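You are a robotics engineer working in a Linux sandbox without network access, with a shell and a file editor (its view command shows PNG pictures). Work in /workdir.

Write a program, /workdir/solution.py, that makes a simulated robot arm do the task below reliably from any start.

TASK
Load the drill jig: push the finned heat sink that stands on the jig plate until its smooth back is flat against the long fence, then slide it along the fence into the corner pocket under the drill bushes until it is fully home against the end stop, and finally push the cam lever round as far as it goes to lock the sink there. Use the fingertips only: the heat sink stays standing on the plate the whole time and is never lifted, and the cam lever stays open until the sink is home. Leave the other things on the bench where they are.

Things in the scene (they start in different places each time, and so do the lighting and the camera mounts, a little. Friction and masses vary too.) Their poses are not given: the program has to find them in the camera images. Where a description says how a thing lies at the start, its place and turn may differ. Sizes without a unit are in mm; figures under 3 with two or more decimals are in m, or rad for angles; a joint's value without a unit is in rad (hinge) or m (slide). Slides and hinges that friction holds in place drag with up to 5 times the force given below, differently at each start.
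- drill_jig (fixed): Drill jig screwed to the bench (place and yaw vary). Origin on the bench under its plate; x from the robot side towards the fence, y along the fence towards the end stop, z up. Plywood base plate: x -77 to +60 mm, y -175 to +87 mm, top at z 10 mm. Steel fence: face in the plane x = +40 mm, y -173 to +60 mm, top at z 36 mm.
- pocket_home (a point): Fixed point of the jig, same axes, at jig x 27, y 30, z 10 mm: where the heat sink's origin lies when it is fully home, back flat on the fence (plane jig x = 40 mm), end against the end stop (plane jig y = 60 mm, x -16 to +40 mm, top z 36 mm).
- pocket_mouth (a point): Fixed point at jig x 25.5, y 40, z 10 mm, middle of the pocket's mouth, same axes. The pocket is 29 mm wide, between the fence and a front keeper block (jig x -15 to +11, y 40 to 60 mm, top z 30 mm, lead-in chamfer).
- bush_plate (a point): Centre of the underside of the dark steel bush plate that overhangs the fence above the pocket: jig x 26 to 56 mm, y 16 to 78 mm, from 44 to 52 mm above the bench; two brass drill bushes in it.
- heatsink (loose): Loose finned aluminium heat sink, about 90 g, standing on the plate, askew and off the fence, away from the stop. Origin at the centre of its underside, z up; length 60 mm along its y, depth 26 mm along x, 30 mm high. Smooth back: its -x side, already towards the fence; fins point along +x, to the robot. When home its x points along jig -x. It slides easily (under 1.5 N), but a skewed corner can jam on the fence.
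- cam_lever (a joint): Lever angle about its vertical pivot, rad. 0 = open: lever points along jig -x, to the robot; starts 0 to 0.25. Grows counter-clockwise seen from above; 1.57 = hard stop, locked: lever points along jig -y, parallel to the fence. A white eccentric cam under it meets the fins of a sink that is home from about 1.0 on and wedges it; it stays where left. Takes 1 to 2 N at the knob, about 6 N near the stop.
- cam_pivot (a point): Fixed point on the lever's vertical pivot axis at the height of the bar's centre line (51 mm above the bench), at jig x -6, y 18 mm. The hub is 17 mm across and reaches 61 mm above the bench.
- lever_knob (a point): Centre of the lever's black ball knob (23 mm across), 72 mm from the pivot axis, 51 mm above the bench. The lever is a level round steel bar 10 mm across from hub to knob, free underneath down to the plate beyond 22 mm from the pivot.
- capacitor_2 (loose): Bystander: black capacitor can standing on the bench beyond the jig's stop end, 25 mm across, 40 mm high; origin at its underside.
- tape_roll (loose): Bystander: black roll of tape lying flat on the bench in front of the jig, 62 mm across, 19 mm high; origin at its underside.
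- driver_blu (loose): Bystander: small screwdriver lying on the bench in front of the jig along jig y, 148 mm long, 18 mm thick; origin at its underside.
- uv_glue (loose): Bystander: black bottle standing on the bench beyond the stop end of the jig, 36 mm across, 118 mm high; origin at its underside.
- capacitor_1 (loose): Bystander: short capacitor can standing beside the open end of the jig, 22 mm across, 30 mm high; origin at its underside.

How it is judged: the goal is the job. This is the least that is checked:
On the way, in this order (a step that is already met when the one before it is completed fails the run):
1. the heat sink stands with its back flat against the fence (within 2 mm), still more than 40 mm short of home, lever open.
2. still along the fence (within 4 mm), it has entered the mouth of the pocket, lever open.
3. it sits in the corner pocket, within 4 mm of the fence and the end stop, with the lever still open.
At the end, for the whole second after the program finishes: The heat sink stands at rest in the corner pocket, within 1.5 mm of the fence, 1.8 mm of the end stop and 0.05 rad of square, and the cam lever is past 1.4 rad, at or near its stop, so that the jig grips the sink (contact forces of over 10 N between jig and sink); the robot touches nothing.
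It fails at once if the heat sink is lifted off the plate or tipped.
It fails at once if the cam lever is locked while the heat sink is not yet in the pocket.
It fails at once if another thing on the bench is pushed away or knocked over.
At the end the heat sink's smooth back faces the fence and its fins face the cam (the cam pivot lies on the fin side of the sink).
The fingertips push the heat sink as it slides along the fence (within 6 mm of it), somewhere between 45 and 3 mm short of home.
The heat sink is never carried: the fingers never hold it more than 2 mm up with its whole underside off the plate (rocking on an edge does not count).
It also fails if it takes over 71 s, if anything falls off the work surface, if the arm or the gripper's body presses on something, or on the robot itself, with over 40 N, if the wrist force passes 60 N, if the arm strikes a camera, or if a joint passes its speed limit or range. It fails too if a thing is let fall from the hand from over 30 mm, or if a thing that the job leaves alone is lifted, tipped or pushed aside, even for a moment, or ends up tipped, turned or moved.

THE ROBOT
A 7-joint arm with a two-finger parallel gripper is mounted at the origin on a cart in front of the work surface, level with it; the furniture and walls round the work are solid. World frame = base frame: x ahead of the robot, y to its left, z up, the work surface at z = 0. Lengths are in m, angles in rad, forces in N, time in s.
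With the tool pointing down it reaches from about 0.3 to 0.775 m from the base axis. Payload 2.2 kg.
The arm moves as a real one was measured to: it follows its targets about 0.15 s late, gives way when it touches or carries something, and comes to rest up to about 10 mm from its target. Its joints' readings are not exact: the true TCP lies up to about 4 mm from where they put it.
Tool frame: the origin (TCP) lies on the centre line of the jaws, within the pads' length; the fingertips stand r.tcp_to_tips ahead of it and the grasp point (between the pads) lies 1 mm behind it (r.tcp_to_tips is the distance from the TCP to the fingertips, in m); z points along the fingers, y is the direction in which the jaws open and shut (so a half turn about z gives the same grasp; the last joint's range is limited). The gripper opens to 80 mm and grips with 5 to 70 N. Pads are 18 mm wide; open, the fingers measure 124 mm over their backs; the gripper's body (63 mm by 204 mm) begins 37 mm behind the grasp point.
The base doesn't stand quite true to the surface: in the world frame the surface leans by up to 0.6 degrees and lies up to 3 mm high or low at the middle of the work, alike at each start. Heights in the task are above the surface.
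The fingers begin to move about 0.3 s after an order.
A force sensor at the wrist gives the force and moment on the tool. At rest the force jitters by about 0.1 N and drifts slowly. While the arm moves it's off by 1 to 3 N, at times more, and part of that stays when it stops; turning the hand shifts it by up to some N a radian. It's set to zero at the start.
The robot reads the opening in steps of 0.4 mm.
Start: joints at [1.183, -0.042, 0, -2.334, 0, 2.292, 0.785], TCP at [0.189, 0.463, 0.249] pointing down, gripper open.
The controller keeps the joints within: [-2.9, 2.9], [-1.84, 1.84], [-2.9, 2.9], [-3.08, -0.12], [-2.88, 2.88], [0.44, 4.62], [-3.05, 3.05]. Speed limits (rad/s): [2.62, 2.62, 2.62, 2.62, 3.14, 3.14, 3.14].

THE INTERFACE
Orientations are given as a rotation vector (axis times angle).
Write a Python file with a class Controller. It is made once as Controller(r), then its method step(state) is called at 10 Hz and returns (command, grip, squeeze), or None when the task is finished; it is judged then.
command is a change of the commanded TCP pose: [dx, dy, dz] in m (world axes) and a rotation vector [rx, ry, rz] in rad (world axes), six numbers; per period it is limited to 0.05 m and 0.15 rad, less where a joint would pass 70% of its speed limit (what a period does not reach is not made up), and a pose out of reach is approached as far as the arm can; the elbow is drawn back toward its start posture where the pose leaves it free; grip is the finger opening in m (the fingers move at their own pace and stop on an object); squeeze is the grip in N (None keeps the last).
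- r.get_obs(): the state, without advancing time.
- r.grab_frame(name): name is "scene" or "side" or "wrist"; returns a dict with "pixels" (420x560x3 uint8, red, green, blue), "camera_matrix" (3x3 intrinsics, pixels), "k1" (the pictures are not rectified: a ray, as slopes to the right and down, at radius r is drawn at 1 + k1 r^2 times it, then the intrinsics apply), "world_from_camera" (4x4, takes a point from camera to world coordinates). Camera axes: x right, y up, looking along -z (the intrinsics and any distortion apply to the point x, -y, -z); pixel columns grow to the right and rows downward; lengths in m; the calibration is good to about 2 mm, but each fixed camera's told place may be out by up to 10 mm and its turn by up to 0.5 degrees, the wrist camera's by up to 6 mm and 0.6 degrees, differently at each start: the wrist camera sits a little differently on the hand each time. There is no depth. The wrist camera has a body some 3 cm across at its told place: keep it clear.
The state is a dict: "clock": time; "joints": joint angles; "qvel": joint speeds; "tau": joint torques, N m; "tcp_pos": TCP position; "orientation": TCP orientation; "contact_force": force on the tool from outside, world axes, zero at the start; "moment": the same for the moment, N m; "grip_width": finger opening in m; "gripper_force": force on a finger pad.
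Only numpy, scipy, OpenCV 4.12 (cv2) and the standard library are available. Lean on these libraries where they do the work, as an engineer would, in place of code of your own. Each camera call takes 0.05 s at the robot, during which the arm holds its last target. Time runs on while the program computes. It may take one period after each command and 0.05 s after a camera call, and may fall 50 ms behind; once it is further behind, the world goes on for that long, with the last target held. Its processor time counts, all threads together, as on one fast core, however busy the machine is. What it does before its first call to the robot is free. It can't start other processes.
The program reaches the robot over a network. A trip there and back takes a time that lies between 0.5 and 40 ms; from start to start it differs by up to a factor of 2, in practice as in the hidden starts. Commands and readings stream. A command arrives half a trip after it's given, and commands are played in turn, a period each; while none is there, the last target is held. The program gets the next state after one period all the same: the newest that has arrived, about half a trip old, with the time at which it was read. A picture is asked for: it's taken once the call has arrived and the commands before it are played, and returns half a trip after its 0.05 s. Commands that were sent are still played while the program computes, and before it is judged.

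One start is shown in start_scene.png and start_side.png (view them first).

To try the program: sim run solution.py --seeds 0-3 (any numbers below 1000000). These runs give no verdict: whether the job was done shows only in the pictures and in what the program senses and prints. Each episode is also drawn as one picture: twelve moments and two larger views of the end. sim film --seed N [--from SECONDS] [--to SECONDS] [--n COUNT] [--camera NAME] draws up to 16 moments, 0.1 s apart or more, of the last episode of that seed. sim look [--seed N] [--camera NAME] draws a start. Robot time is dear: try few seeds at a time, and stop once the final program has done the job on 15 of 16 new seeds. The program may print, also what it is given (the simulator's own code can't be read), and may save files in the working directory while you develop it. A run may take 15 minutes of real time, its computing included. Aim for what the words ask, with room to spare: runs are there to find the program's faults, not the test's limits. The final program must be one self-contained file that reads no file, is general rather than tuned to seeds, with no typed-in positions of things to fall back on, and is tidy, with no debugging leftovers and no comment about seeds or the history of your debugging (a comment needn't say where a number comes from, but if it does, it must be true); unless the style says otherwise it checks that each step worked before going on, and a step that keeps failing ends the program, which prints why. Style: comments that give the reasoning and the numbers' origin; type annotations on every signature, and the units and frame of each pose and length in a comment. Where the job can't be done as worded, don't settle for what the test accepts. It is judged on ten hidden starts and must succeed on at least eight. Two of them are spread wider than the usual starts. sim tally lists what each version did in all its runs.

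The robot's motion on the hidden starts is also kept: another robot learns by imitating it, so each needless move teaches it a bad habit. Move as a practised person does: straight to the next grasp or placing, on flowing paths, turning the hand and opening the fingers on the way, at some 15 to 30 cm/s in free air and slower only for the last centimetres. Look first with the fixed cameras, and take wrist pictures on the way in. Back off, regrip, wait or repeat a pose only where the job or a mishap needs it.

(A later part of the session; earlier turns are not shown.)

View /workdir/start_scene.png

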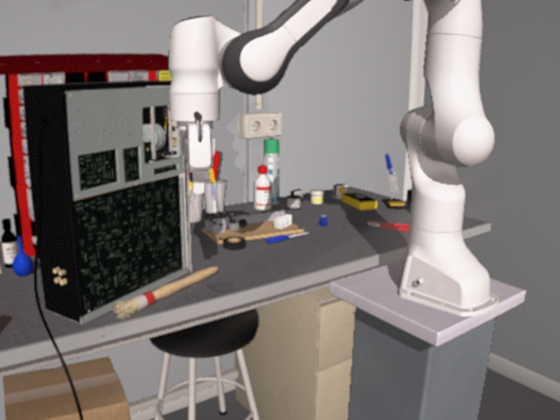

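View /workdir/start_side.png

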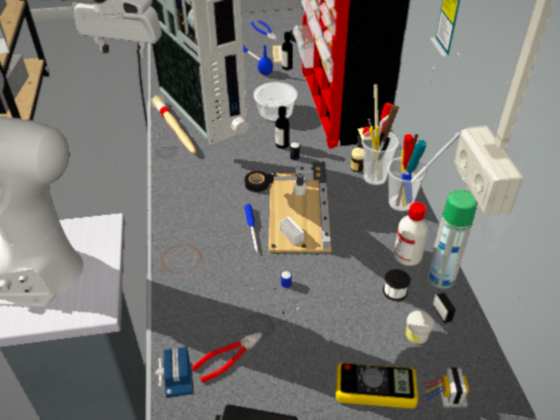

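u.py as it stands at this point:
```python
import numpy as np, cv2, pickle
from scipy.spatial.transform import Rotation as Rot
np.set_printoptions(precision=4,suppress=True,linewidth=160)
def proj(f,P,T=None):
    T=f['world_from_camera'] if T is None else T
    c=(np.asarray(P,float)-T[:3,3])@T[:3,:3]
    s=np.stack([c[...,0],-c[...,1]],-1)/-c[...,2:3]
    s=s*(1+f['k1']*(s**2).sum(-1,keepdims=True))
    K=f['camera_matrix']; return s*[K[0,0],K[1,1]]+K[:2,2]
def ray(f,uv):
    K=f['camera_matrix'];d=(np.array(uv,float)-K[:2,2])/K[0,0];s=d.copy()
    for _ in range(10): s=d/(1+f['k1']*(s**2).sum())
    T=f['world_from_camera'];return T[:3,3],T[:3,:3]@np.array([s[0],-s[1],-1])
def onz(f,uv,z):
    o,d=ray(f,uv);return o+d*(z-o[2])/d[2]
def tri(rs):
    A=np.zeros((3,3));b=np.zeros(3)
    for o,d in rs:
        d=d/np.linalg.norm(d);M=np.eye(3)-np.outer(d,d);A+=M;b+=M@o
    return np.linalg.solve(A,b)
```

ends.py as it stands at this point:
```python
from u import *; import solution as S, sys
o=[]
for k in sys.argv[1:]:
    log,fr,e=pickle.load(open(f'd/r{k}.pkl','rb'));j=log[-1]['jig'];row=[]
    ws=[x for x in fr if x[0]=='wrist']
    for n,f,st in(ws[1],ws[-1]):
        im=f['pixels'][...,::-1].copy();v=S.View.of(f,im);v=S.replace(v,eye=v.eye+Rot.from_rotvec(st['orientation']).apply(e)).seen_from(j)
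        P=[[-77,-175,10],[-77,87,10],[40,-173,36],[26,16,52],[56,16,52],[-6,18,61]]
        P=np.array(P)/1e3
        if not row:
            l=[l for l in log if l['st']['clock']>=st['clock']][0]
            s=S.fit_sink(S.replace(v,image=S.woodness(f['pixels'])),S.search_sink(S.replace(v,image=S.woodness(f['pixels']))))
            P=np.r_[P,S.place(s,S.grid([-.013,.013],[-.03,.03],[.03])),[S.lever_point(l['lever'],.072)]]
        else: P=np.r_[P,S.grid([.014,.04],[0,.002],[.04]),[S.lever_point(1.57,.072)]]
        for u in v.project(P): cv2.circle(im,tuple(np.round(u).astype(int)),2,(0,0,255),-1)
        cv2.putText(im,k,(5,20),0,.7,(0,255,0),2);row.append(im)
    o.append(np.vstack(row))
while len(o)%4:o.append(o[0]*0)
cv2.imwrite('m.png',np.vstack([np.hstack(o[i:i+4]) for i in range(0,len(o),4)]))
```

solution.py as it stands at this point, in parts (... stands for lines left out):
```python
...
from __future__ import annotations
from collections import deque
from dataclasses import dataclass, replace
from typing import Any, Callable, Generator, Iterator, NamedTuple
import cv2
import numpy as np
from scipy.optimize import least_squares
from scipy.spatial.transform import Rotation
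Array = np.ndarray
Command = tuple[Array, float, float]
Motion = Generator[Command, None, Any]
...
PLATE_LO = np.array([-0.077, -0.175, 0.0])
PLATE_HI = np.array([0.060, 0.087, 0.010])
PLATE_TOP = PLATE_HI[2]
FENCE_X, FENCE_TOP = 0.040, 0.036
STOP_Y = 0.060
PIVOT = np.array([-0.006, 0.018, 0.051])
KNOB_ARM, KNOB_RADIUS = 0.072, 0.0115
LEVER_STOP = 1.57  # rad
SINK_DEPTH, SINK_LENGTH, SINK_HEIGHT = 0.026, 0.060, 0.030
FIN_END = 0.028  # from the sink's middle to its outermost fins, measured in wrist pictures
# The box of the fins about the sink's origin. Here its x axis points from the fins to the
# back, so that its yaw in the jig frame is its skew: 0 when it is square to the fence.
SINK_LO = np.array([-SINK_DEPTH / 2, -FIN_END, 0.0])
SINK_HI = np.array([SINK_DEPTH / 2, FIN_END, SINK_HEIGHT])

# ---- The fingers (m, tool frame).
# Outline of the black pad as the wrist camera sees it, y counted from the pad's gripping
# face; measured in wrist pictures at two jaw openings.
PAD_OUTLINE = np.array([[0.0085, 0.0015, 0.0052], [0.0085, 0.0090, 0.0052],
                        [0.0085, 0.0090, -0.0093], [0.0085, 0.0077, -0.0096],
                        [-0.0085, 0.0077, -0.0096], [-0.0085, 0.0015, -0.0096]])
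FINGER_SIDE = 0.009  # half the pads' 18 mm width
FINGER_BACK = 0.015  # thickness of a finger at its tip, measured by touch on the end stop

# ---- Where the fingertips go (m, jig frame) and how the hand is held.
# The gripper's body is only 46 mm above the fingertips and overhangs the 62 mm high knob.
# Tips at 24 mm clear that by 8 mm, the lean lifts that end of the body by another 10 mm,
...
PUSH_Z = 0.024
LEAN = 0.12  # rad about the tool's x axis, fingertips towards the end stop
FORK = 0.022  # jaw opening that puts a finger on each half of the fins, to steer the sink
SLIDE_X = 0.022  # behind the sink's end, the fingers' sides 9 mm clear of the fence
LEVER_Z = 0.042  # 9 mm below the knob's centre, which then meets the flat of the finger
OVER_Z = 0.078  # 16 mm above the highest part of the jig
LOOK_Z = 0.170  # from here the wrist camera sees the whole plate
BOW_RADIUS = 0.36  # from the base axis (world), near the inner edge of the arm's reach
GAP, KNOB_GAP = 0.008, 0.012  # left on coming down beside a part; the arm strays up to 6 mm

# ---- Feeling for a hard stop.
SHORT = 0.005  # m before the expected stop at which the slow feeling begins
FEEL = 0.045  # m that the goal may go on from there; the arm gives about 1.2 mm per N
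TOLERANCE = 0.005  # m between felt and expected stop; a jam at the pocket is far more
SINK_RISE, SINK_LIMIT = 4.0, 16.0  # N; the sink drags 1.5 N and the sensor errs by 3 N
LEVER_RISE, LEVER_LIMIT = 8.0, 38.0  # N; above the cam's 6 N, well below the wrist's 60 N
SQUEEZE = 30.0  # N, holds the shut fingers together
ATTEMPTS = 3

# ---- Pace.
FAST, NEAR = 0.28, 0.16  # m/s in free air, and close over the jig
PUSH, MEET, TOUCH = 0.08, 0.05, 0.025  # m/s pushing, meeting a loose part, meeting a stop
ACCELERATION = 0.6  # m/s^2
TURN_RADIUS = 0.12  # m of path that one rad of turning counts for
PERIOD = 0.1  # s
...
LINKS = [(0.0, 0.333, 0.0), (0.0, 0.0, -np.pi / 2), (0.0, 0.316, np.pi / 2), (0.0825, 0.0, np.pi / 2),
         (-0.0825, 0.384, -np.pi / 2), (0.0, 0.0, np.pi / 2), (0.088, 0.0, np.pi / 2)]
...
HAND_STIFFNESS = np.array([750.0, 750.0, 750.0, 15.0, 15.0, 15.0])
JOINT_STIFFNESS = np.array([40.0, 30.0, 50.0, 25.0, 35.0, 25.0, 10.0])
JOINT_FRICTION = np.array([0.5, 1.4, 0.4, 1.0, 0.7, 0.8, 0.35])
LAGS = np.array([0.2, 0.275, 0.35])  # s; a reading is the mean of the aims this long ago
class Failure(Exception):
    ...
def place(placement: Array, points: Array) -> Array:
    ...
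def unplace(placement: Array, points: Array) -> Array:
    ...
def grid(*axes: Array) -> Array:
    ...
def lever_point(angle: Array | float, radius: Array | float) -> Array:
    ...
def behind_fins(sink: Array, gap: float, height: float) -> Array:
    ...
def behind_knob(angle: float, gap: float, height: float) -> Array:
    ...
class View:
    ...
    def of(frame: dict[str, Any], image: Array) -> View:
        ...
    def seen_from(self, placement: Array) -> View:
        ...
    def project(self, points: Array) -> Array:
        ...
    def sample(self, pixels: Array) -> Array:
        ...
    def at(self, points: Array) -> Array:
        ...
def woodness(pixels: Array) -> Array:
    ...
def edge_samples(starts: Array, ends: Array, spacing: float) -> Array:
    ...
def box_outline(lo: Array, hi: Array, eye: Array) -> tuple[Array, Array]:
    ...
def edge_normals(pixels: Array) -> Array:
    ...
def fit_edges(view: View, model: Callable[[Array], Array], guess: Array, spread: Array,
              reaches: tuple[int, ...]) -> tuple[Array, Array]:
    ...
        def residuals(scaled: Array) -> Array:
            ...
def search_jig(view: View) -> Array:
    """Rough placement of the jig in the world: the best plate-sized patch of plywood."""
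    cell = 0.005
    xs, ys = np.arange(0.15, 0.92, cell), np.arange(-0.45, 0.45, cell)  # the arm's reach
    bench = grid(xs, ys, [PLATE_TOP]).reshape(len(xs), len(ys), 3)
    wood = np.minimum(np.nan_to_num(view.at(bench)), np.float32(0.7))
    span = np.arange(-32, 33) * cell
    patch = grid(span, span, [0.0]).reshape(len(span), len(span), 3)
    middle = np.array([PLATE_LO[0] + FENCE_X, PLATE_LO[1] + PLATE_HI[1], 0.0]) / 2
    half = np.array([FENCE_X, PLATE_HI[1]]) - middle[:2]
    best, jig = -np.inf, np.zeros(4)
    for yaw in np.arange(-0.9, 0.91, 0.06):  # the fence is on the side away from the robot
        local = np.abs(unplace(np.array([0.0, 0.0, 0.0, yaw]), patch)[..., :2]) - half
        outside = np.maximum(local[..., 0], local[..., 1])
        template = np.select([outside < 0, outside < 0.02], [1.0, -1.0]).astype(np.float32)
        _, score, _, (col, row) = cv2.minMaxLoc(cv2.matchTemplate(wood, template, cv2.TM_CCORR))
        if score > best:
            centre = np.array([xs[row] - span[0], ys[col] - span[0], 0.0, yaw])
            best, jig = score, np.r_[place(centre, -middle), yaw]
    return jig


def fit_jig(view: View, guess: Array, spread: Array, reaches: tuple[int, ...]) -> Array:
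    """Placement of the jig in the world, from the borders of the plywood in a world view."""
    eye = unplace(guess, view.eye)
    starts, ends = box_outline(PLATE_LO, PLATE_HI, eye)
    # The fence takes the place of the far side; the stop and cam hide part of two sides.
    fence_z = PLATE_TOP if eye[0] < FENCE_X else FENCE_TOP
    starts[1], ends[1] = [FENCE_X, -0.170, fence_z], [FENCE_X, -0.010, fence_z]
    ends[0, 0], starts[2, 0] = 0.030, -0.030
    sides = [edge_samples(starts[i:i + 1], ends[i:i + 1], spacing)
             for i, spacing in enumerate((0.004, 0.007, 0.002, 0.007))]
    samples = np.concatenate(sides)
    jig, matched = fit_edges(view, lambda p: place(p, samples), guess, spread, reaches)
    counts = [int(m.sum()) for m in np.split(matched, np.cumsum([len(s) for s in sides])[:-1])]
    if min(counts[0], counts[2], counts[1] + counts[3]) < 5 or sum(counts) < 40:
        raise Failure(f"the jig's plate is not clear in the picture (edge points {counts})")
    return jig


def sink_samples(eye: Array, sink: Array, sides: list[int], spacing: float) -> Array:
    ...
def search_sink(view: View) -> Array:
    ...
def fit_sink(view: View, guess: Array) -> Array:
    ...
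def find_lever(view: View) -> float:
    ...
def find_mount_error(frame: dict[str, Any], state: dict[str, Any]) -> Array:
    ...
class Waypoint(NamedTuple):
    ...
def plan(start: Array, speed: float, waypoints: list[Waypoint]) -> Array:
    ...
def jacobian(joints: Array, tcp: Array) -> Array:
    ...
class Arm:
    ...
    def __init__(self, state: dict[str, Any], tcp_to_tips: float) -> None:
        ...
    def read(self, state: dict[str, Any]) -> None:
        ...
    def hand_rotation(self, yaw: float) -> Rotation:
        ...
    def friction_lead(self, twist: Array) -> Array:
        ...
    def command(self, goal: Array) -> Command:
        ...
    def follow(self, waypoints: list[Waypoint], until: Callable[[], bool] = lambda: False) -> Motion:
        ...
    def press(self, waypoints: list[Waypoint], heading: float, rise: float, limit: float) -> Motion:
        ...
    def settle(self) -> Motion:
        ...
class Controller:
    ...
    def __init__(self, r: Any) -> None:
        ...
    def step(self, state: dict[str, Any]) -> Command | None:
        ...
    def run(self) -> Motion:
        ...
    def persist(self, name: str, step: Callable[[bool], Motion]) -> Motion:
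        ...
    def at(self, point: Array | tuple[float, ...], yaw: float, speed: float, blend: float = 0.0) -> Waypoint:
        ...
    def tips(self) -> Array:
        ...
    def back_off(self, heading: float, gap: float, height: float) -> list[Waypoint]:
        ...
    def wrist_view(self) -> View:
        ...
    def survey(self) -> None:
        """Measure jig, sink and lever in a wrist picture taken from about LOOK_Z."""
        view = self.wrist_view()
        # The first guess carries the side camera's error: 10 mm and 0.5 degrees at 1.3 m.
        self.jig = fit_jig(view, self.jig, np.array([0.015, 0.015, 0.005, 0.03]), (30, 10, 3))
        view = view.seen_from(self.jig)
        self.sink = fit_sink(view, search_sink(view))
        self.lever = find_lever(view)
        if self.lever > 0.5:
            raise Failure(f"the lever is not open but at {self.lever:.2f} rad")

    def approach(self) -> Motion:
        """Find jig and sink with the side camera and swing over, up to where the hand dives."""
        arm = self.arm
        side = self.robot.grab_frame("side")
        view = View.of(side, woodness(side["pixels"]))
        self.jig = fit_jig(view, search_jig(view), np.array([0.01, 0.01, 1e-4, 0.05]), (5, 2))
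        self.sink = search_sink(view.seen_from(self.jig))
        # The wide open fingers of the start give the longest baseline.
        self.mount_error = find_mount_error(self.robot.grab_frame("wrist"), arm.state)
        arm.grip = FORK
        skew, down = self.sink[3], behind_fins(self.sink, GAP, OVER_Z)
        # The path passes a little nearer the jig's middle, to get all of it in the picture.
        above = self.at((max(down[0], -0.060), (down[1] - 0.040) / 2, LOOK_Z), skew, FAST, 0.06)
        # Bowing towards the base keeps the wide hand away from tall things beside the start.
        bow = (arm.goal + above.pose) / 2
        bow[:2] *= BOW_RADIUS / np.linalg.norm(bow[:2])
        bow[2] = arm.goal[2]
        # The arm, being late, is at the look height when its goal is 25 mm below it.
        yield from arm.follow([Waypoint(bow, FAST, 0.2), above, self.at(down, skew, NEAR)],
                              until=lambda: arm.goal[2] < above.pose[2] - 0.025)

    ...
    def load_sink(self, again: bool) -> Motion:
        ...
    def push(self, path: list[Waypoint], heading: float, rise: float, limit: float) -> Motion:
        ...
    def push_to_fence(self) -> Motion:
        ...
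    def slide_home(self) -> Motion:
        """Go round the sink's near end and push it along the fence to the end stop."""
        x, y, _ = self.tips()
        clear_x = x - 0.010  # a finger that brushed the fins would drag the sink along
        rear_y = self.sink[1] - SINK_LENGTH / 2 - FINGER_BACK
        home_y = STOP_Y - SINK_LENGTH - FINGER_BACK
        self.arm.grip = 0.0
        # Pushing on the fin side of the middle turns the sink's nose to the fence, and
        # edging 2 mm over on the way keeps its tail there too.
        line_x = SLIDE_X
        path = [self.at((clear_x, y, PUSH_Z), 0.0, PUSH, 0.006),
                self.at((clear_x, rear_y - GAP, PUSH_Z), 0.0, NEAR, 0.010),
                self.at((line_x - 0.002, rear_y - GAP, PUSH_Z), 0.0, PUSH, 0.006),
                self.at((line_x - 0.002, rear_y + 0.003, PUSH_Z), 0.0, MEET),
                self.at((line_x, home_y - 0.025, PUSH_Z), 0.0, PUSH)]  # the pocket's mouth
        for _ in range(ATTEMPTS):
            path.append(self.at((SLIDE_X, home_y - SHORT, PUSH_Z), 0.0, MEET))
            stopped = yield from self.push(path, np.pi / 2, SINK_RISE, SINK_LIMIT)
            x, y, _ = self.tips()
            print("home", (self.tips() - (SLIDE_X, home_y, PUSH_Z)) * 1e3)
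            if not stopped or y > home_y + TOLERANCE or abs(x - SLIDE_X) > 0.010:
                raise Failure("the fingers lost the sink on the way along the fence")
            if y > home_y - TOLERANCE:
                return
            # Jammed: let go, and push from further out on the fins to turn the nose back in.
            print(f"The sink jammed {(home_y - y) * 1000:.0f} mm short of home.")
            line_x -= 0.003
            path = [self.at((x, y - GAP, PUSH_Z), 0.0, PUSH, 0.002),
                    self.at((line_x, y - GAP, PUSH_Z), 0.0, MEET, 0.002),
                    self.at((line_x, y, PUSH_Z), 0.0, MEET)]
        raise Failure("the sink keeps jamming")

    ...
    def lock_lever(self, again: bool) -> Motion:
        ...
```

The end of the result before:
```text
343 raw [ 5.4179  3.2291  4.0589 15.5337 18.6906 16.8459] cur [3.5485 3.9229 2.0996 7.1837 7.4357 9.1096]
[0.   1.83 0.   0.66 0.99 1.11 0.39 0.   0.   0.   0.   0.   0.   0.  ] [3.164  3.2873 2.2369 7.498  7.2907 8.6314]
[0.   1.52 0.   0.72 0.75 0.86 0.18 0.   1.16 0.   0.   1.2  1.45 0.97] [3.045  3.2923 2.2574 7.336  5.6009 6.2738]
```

```bash
cd /workdir; mkdir -p sd; for s in $(seq 34 81); do p=$(sim look --seed $s --camera wrist | awk '{print $2}'); mv $p w/$s.png;  p=$(sim look --seed $s --camera side | awk '{print $2}'); mv $p sd/$s.png; done
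cat > t4.py <<'E'
from u import *; import solution as S
st,fr=pickle.load(open('d/s0.pkl','rb'));f=dict(fr['wrist']);g=dict(fr['side'])
T1=pickle.load(open('d/s1.pkl','rb'))[1]['side']['world_from_camera'];g['world_from_camera']=g['world_from_camera'].copy();g['world_from_camera'][:3,3]=(T1[:3,3]+g['world_from_camera'][:3,3])/2
fe=S.fit_edges;last=[]
def spy(*a): r=fe(*a);last[:]=[r[1].mean(),r[1].sum()];return r
S.fit_edges=spy;o=[]
for s in range(34,82):
    f['pixels']=cv2.imread(f'w/{s}.png')[...,::-1].copy();g['pixels']=cv2.imread(f'sd/{s}.png')[...,::-1].copy()
    try: e=S.find_mount_error(f,st)*1e3
    except S.Failure as x: e=x
    m=last[0];v=S.View.of(g,S.woodness(g['pixels']));j=S.search_jig(v);msg=''
    try: j=S.fit_jig(v,j,np.array([.01,.01,1e-4,.05]),(5,2))
    except S.Failure as x: msg=x
    vj=v.seen_from(j);k=S.search_sink(vj);print(s,np.round(e,1),'%.2f'%m,j.round(3),last[1],k,msg)
    P=S.grid(np.arange(.27,-.31,-.002),np.arange(-.16,.12,.002),[.01]).reshape(290,-1,3)[...,[1,0,2]]
    im=cv2.remap(g['pixels'][...,::-1],vj.project(P).astype('f4'),None,1)
    c=S.place(k,np.array([[-.013,-.03,.03],[.013,-.03,.03],[.013,.03,.03],[-.013,.03,.03]]));c=vj.eye+(c-vj.eye)*(vj.eye[2]-.01)/(vj.eye[2]-.04)
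    px=lambda c:np.c_[(c[:,0]+.16)/.002,(.27-c[:,1])/.002].round().astype('i4')
    cv2.polylines(im,[px(c),px(np.array([[-.077,-.175],[.06,-.175],[.06,.087],[-.077,.087]]))],True,(0,0,255));o.append(im)
cv2.imwrite('m.png',np.vstack([np.hstack(o[i:i+12]) for i in range(0,48,12)]))
E
python3 t4.py
```

View /workdir/m.png

```text
34 [ 3.2  2.  -0.1] 1.00 [0.526 0.055 0.    0.06 ] 86 [-0.043 -0.074  0.01   0.2  ] the jig's plate is not clear in the picture (edge points [26, 22, 1, 37])
Traceback (most recent call last):
  File "/workdir/t4.py", line 15, in <module>
    P=S.grid(np.arange(.27,-.31,-.002),np.arange(-.16,.12,.002),[.01]).reshape(290,-1,3)[...,[1,0,2]]
      ~~~~~~~~~~~~~~~~~~~~~~~~~~~~~~~~~~~~~~~~~~~~~~~~~~~~~~~~~~~~~~~~~~~~~~~~^^^^^^^^^^
ValueError: cannot reshape array of size 122220 into shape (290,newaxis,3)
```

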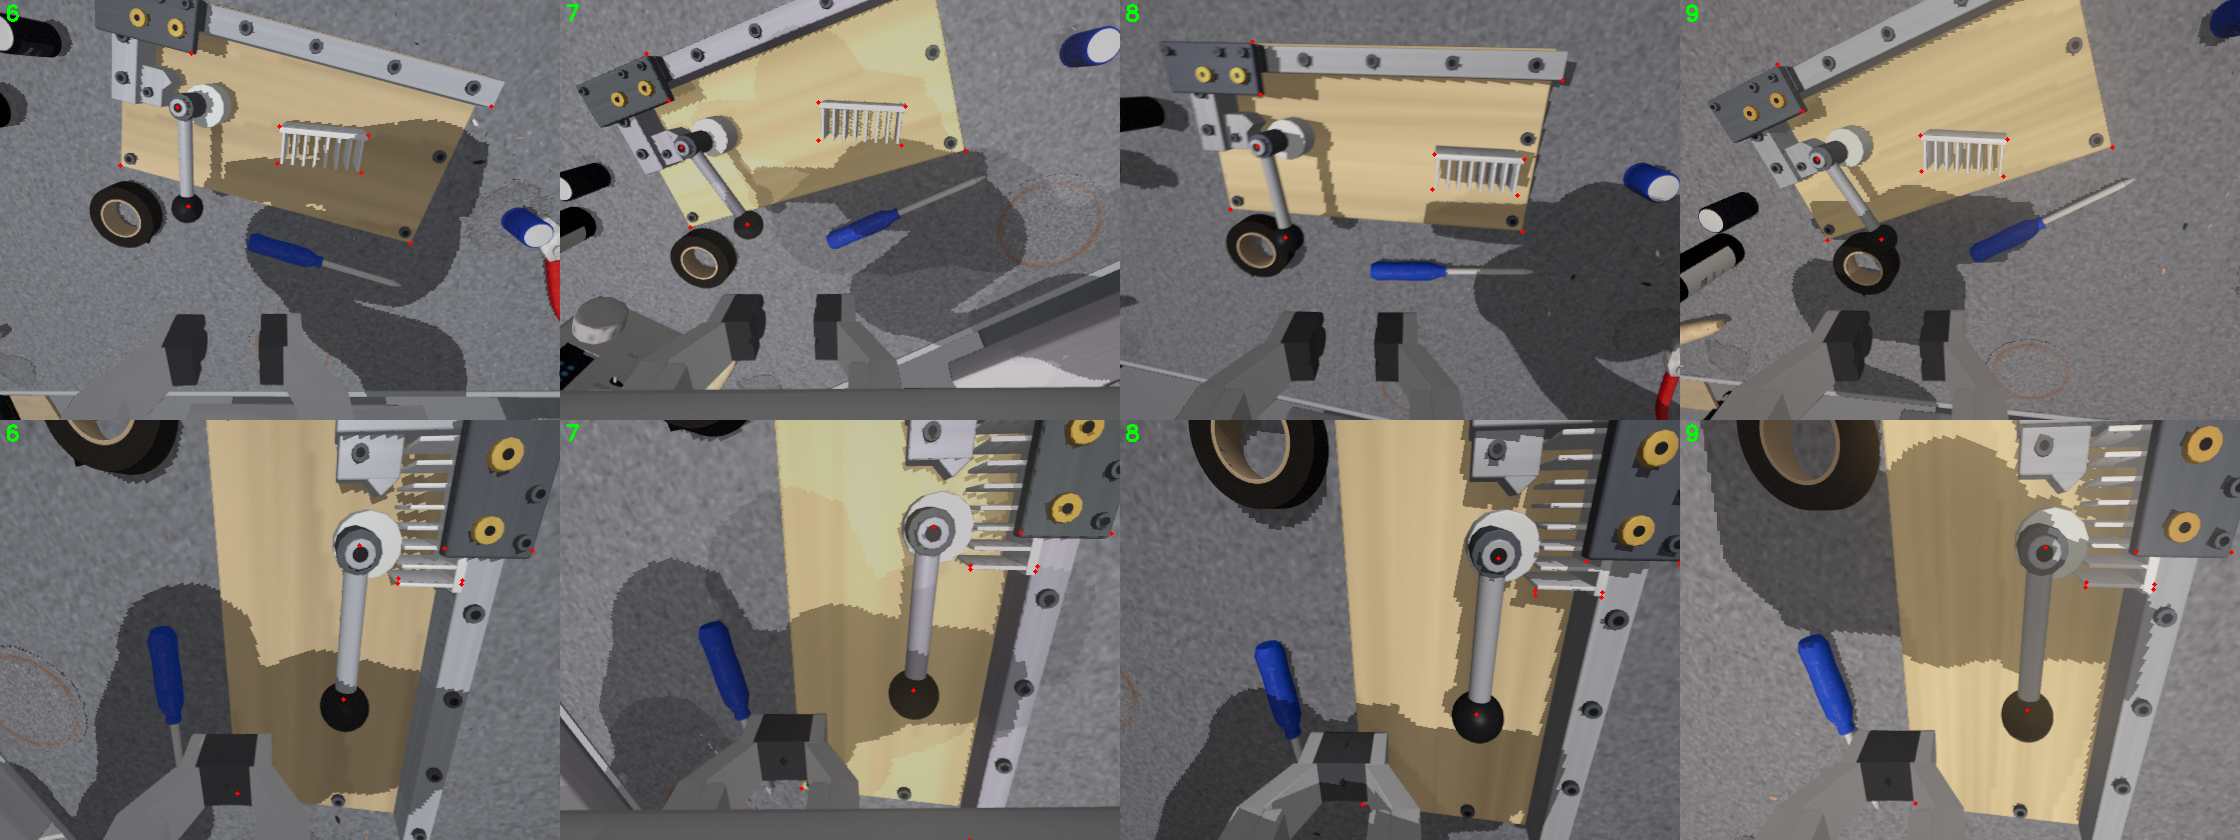

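```bash
cd /workdir; python3 - <<'E'
s=open('solution.py').read()
s=s.replace('''def fit_jig(view: View, guess: Array, spread: Array, reaches: tuple[int, ...]) -> Array:
    """Placement of the jig in the world, from the borders of the plywood in a world view."""
''','''def fit_jig(view: View, guess: Array, close: bool) -> Array:
    """Placement of the jig in the world, from the borders of the plywood in a world view.

    A `close` (wrist) view also gives the height, from the plate's length, so it must show
    both ends. Its guess carries the side camera's error, some 20 mm or 30 pixels.
    """
''')
s=s.replace('''    jig, matched = fit_edges(view, lambda p: place(p, samples), guess, spread, reaches)
''','''    spread = np.array([0.015, 0.015, 0.005 if close else 1e-4, 0.05])
    jig, matched = fit_edges(view, lambda p: place(p, samples), guess, spread,
                             (32, 10, 3) if close else (8, 3))
''')
s=s.replace("if min(counts[0], counts[2], counts[1] + counts[3]) < 5 or sum(counts) < 40:","if sum(counts) < 40 or (close and min(counts[0], counts[2], counts[3]) < 5):")
s=s.replace('''        # The first guess carries the side camera's error: 10 mm and 0.5 degrees at 1.3 m.
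        self.jig = fit_jig(view, self.jig, np.array([0.015, 0.015, 0.005, 0.03]), (30, 10, 3))''','''        self.jig = fit_jig(view, self.jig, close=True)''')
s=s.replace("search_jig(view), np.array([0.01, 0.01, 1e-4, 0.05]), (5, 2))","search_jig(view), close=False)")
s=s.replace("home_y = STOP_Y - SINK_LENGTH - FINGER_BACK","home_y = STOP_Y - SINK_LENGTH / 2 - FIN_END - FINGER_BACK")
s=s.replace("TOLERANCE = 0.005  # m between felt and expected stop; a jam at the pocket is far more","TOLERANCE = 0.006  # m from the expected stop; sight errs by 3 mm, the pocket's mouth is 20 mm")
open('solution.py','w').write(s)
E
sed -i 's/,np.array(\[.01,.01,1e-4,.05\]),(5,2))/,False)/; s/reshape(290,-1,3)/reshape(291,-1,3)/' t4.py; python3 t4.py
```

View /workdir/m.png

```text
34 [ 3.2  2.  -0.1] 1.00 [0.523 0.067 0.    0.097] 87 [-0.045 -0.085  0.01   0.1  ] 
35 [ 3.8 -2.  -4.3] 0.88 [0.536 0.062 0.    0.331] 108 [-0.037 -0.081  0.01   0.1  ] 
36 [-0.4 -2.9 -3.8] 1.00 [ 0.566 -0.028 -0.    -0.102] 105 [-0.016 -0.106  0.01   0.6  ] 
37 [ 1.9  1.  -4.7] 0.99 [0.592 0.09  0.    0.136] 108 [-0.011 -0.091  0.01  -0.   ] 
38 [ 1.9 -1.7  1.1] 1.00 [0.557 0.049 0.    0.093] 82 [-0.011 -0.067  0.01  -0.1  ] 
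39 [-2.7 -3.3 -1.1] 1.00 [ 0.526  0.15   0.    -0.163] 93 [-0.045 -0.067  0.01  -0.2  ] 
40 [ 1.1  3.3 -5.1] 0.93 [ 0.541  0.048 -0.    -0.341] 107 [-0.04  -0.124  0.01  -0.4  ] 
41 [-4.4 -0.3  2.8] 1.00 [0.542 0.058 0.    0.218] 86 [-0.045 -0.112  0.01   0.3  ] 
42 [ 0.4  1.8 -0.6] 1.00 [0.556 0.083 0.    0.123] 77 [-0.038 -0.024  0.01   0.4  ] 
43 [-4.7 -0.4 -0.6] 0.95 [ 0.564 -0.016  0.     0.04 ] 105 [-0.021 -0.069  0.01   0.1  ] 
44 [-0.6  3.3  2.9] 1.00 [ 0.526 -0.003 -0.     0.374] 108 [-0.045 -0.096  0.01  -0.1  ] 
45 [ 2.7 -0.1 -2.5] 1.00 [0.526 0.145 0.    0.205] 107 [-0.027 -0.101  0.01   0.1  ] 
46 [-3.8 -0.4 -0.8] 0.92 [0.554 0.022 0.    0.085] 101 [-0.005 -0.127  0.01   0.2  ] 
47 [-2.1  0.6 -5.6] 0.93 [ 0.487  0.103  0.    -0.351] 80 [-0.027 -0.071  0.01   0.6  ] 
48 [-5.   3.  -3.6] 1.00 [0.555 0.035 0.    0.12 ] 91 [-0.029 -0.076  0.01   0.1  ] 
49 [-3.2 -2.8 -0.5] 1.00 [ 0.556 -0.032  0.     0.058] 108 [-0.022 -0.115  0.01   0.5  ] 
50 [-1.1 -3.4 -0.2] 1.00 [0.57  0.07  0.    0.361] 108 [-0.028 -0.122  0.01   0.3  ] 
51 [-1.1  1.  -5.7] 1.00 [ 0.56   0.041 -0.    -0.249] 84 [-0.039 -0.109  0.01  -0.1  ] 
52 [ 3.8 -0.1 -4.9] 1.00 [ 0.496  0.024  0.    -0.424] 105 [-0.035 -0.104  0.01  -0.6  ] 
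53 [-1.6  0.1 -3.7] 1.00 [0.526 0.114 0.    0.342] 106 [-0.008 -0.093  0.01   0.1  ] 
54 [ 0.2  2.4 -4.8] 1.00 [ 0.492  0.1   -0.     0.045] 104 [-0.035 -0.104  0.01  -0.   ] 
55 [-4.2  0.9  2.3] 1.00 [ 0.548  0.087  0.    -0.246] 107 [-0.019 -0.115  0.01   0.3  ] 
56 [-3.8 -2.4 -3.5] 1.00 [ 0.512 -0.002  0.     0.172] 107 [-0.023 -0.132  0.01  -0.   ] 
57 [-4.3 -0.4  2.9] 1.00 [ 0.564  0.075 -0.    -0.118] 103 [-0.046 -0.099  0.01  -0.   ] 
58 [-3.4  1.5 -1. ] 1.00 [ 0.53   0.097  0.    -0.221] 78 [-0.015 -0.069  0.01  -0.6  ] 
59 [-2.6  0.7 -2.1] 1.00 [ 0.571  0.088 -0.    -0.141] 105 [-0.035 -0.099  0.01   0.7  ] 
60 [-4.7 -3.8 -2.8] 0.92 [0.537 0.045 0.    0.335] 108 [-0.021 -0.079  0.01   0.2  ] 
61 [ 2.2  2.4 -2.3] 0.96 [ 0.565  0.009 -0.     0.135] 85 [-0.014 -0.108  0.01   0.5  ] 
62 [2.4 0.8 0.8] 0.97 [ 0.572 -0.013 -0.    -0.233] 87 [-0.022 -0.118  0.01   0.5  ] 
63 [ 1.2  2.6 -2.1] 1.00 [ 0.572  0.131 -0.    -0.015] 105 [-0.039 -0.071  0.01  -0.   ] 
64 [-0.8  1.2 -4.8] 0.99 [ 0.58   0.11  -0.    -0.185] 106 [-0.011 -0.091  0.01  -0.   ] 
65 [0.9 2.6 1.6] 0.96 [ 0.613 -0.039 -0.    -0.258] 82 [-0.016 -0.11   0.01  -0.5  ] 
66 [-0.7  4.1 -2.4] 1.00 [0.604 0.099 0.    0.077] 107 [-0.041 -0.102  0.01   0.2  ] 
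67 [ 3.6 -3.9 -2.5] 1.00 [ 0.552  0.007 -0.    -0.166] 103 [-0.033 -0.089  0.01  -0.4  ] 
68 [-1.7 -0.2  1. ] 1.00 [0.606 0.077 0.    0.076] 70 [-0.039 -0.119  0.01   0.2  ] 
69 [-5.4 -1.4 -1.6] 1.00 [0.525 0.064 0.    0.177] 108 [-0.017 -0.077  0.01  -0.4  ] 
70 [-1.1  4.3  1.3] 0.95 [0.545 0.056 0.    0.362] 107 [-0.025 -0.07   0.01  -0.6  ] 
71 [ 1.8 -0.1 -1.4] 1.00 [ 0.552  0.065 -0.     0.097] 108 [-0.033 -0.084  0.01  -0.5  ] 
72 [-3.3 -1.5  2.6] 1.00 [ 0.584  0.058  0.    -0.33 ] 78 [-0.043 -0.116  0.01  -0.1  ] 
73 [-3.3  0.5  0.1] 1.00 [ 0.492 -0.     0.     0.367] 108 [-0.025 -0.064  0.01  -0.   ] 
74 [-2.8 -0.8 -5.3] 1.00 [0.588 0.144 0.    0.119] 89 [-0.029 -0.125  0.01   0.1  ] 
75 [ 4.2  2.2 -1.8] 1.00 [ 0.527 -0.032  0.     0.146] 108 [-0.013 -0.109  0.01   0.3  ] 
76 [0.7 2.4 1.1] 1.00 [0.609 0.128 0.    0.148] 85 [-0.035 -0.077  0.01  -0.   ] 
77 [1.  1.6 0. ] 0.99 [ 0.537  0.089 -0.    -0.158] 104 [-0.032 -0.097  0.01  -0.   ] 
78 [ 3.6 -4.6 -1. ] 0.99 [0.523 0.088 0.    0.252] 106 [-0.031 -0.108  0.01  -0.5  ] 
79 [ 3.6  0.2 -2.6] 1.00 [ 0.517  0.013 -0.    -0.383] 105 [-0.007 -0.086  0.01  -0.1  ] 
80 [-2.6  3.9  0.8] 0.99 [ 0.519 -0.014  0.     0.016] 101 [-0.039 -0.122  0.01   0.1  ] 
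81 [-3.5 -2.9  1.6] 0.84 [0.589 0.078 0.    0.084] 75 [-0.033 -0.057  0.01  -0.3  ]
```

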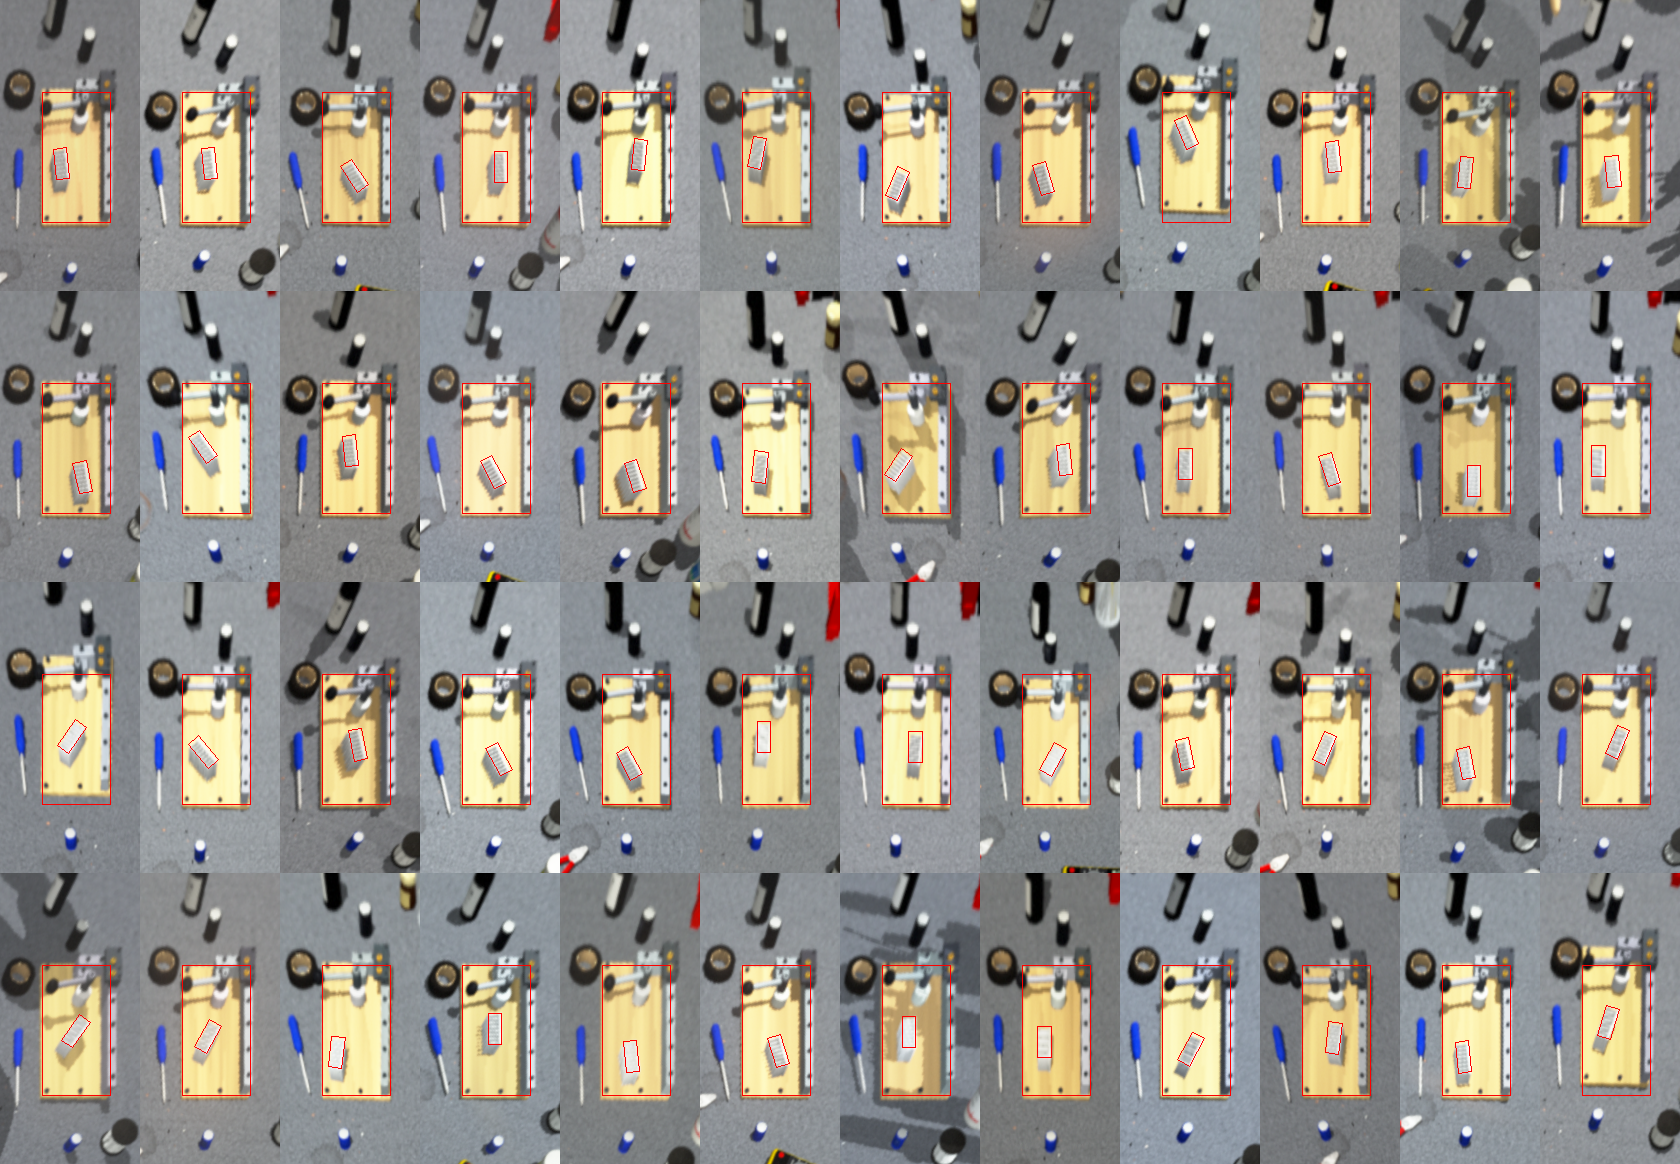

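```bash
cd /workdir; python3 - <<'E'
s=open('solution.py').read()
s=s.replace('''        local = np.abs(unplace(np.array([0.0, 0.0, 0.0, yaw]), patch)[..., :2]) - half
        outside = np.maximum(local[..., 0], local[..., 1])
        template = np.select([outside < 0, outside < 0.02], [1.0, -1.0]).astype(np.float32)
''','''        local = unplace(np.array([0.0, 0.0, 0.0, yaw]), patch)
        outside = np.maximum(np.abs(local[..., 0]) - half[0], -local[..., 1] - half[1])
        # Plywood counts for the patch and, in a 20 mm band round it, against. The stop end is
        # left out: there the lever hides the plate and would pass for its edge.
        template = np.select([local[..., 1] > half[1], outside < 0, outside < 0.02],
                             [0.0, 1.0, -1.0]).astype(np.float32)
''')
s=s.replace('''    middle = np.array([PLATE_LO[0] + FENCE_X, PLATE_LO[1] + PLATE_HI[1], 0.0]) / 2
    half = np.array([FENCE_X, PLATE_HI[1]]) - middle[:2]
''','''    corner = np.array([FENCE_X, PIVOT[1], 0.0])  # of the plate's open part
    middle, half = (corner + PLATE_LO) / 2, (corner - PLATE_LO) / 2
''')
s=s.replace("span = np.arange(-32, 33) * cell","span = np.arange(-28, 29) * cell")
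s=s.replace("the best plate-sized patch of plywood","the best patch of plywood of its size")
s=s.replace('''[[0.0085, 0.0015, 0.0052], [0.0085, 0.0090, 0.0052],
                        [0.0085, 0.0090, -0.0093], [0.0085, 0.0077, -0.0096],
                        [-0.0085, 0.0077, -0.0096], [-0.0085, 0.0015, -0.0096]]''','''[[0.0085, 0.0015, 0.0061], [0.0085, 0.0090, 0.0061],
                        [0.0085, 0.0090, -0.0084], [0.0085, 0.0077, -0.0087],
                        [-0.0085, 0.0077, -0.0087], [-0.0085, 0.0015, -0.0087]]''')
s=s.replace("measured in wrist pictures at two jaw openings.","measured in wrist pictures at two jaw openings and centred on the camera's mean place.")
open('solution.py','w').write(s)
E
python3 t4.py | awk '{printf "%s ", $0; print ""}' | cut -c1-120 | sed -n '9p;25p;48p'; cat > t5.py <<'E'
from u import *; import solution as S, sys
rng=np.random.default_rng(0)
for k in sys.argv[1:]:
    log,fr,e=pickle.load(open(f'd/r{k}.pkl','rb'));j=log[-1]['jig'];n,f,st=[x for x in fr if x[0]=='wrist'][1]
    v=S.View.of(f,S.woodness(f['pixels']));v=S.replace(v,eye=v.eye+Rot.from_rotvec(st['orientation']).apply(e));bad=fail=0
    g=fr[0][1];vs=S.View.of(g,S.woodness(g['pixels']));js=S.fit_jig(vs,S.search_jig(vs),False)
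    for i in range(40):
        try: bad+=np.abs((S.fit_jig(v,j+rng.uniform(-1,1,4)*[.02,.027,.004,.04],True)-j)*[1,1,1,.1]).max()>.001
        except S.Failure: fail+=1
    print(k,'wrong',bad,'refused',fail,'side err',(js-j)*1e3)
E
python3 t5.py 6 7 8 9
```

View /workdir/m.png

```text
42 [0.5 1.8 0.3] 1.00 [0.552 0.11  0.    0.116] 94 [-0.04  -0.052  0.01   0.4  ]  
58 [-3.4  1.5 -0.1] 0.99 [ 0.535  0.123  0.    -0.23 ] 85 [-0.017 -0.097  0.01  -0.5  ]  
81 [-3.3 -2.9  2.5] 0.84 [0.587 0.105 0.    0.077] 85 [-0.033 -0.085  0.01  -0.3  ]  
6 wrong 0 refused 3 side err [-7.8425 -0.7305  1.2606  0.1433]
7 wrong 0 refused 0 side err [-7.7185 -4.5779  0.7867 -1.7352]
8 wrong 0 refused 7 side err [ 5.1582 13.7273  1.2566  9.846 ]
9 wrong 0 refused 1 side err [  1.5122 -10.0005   0.7707  -0.793 ]
```

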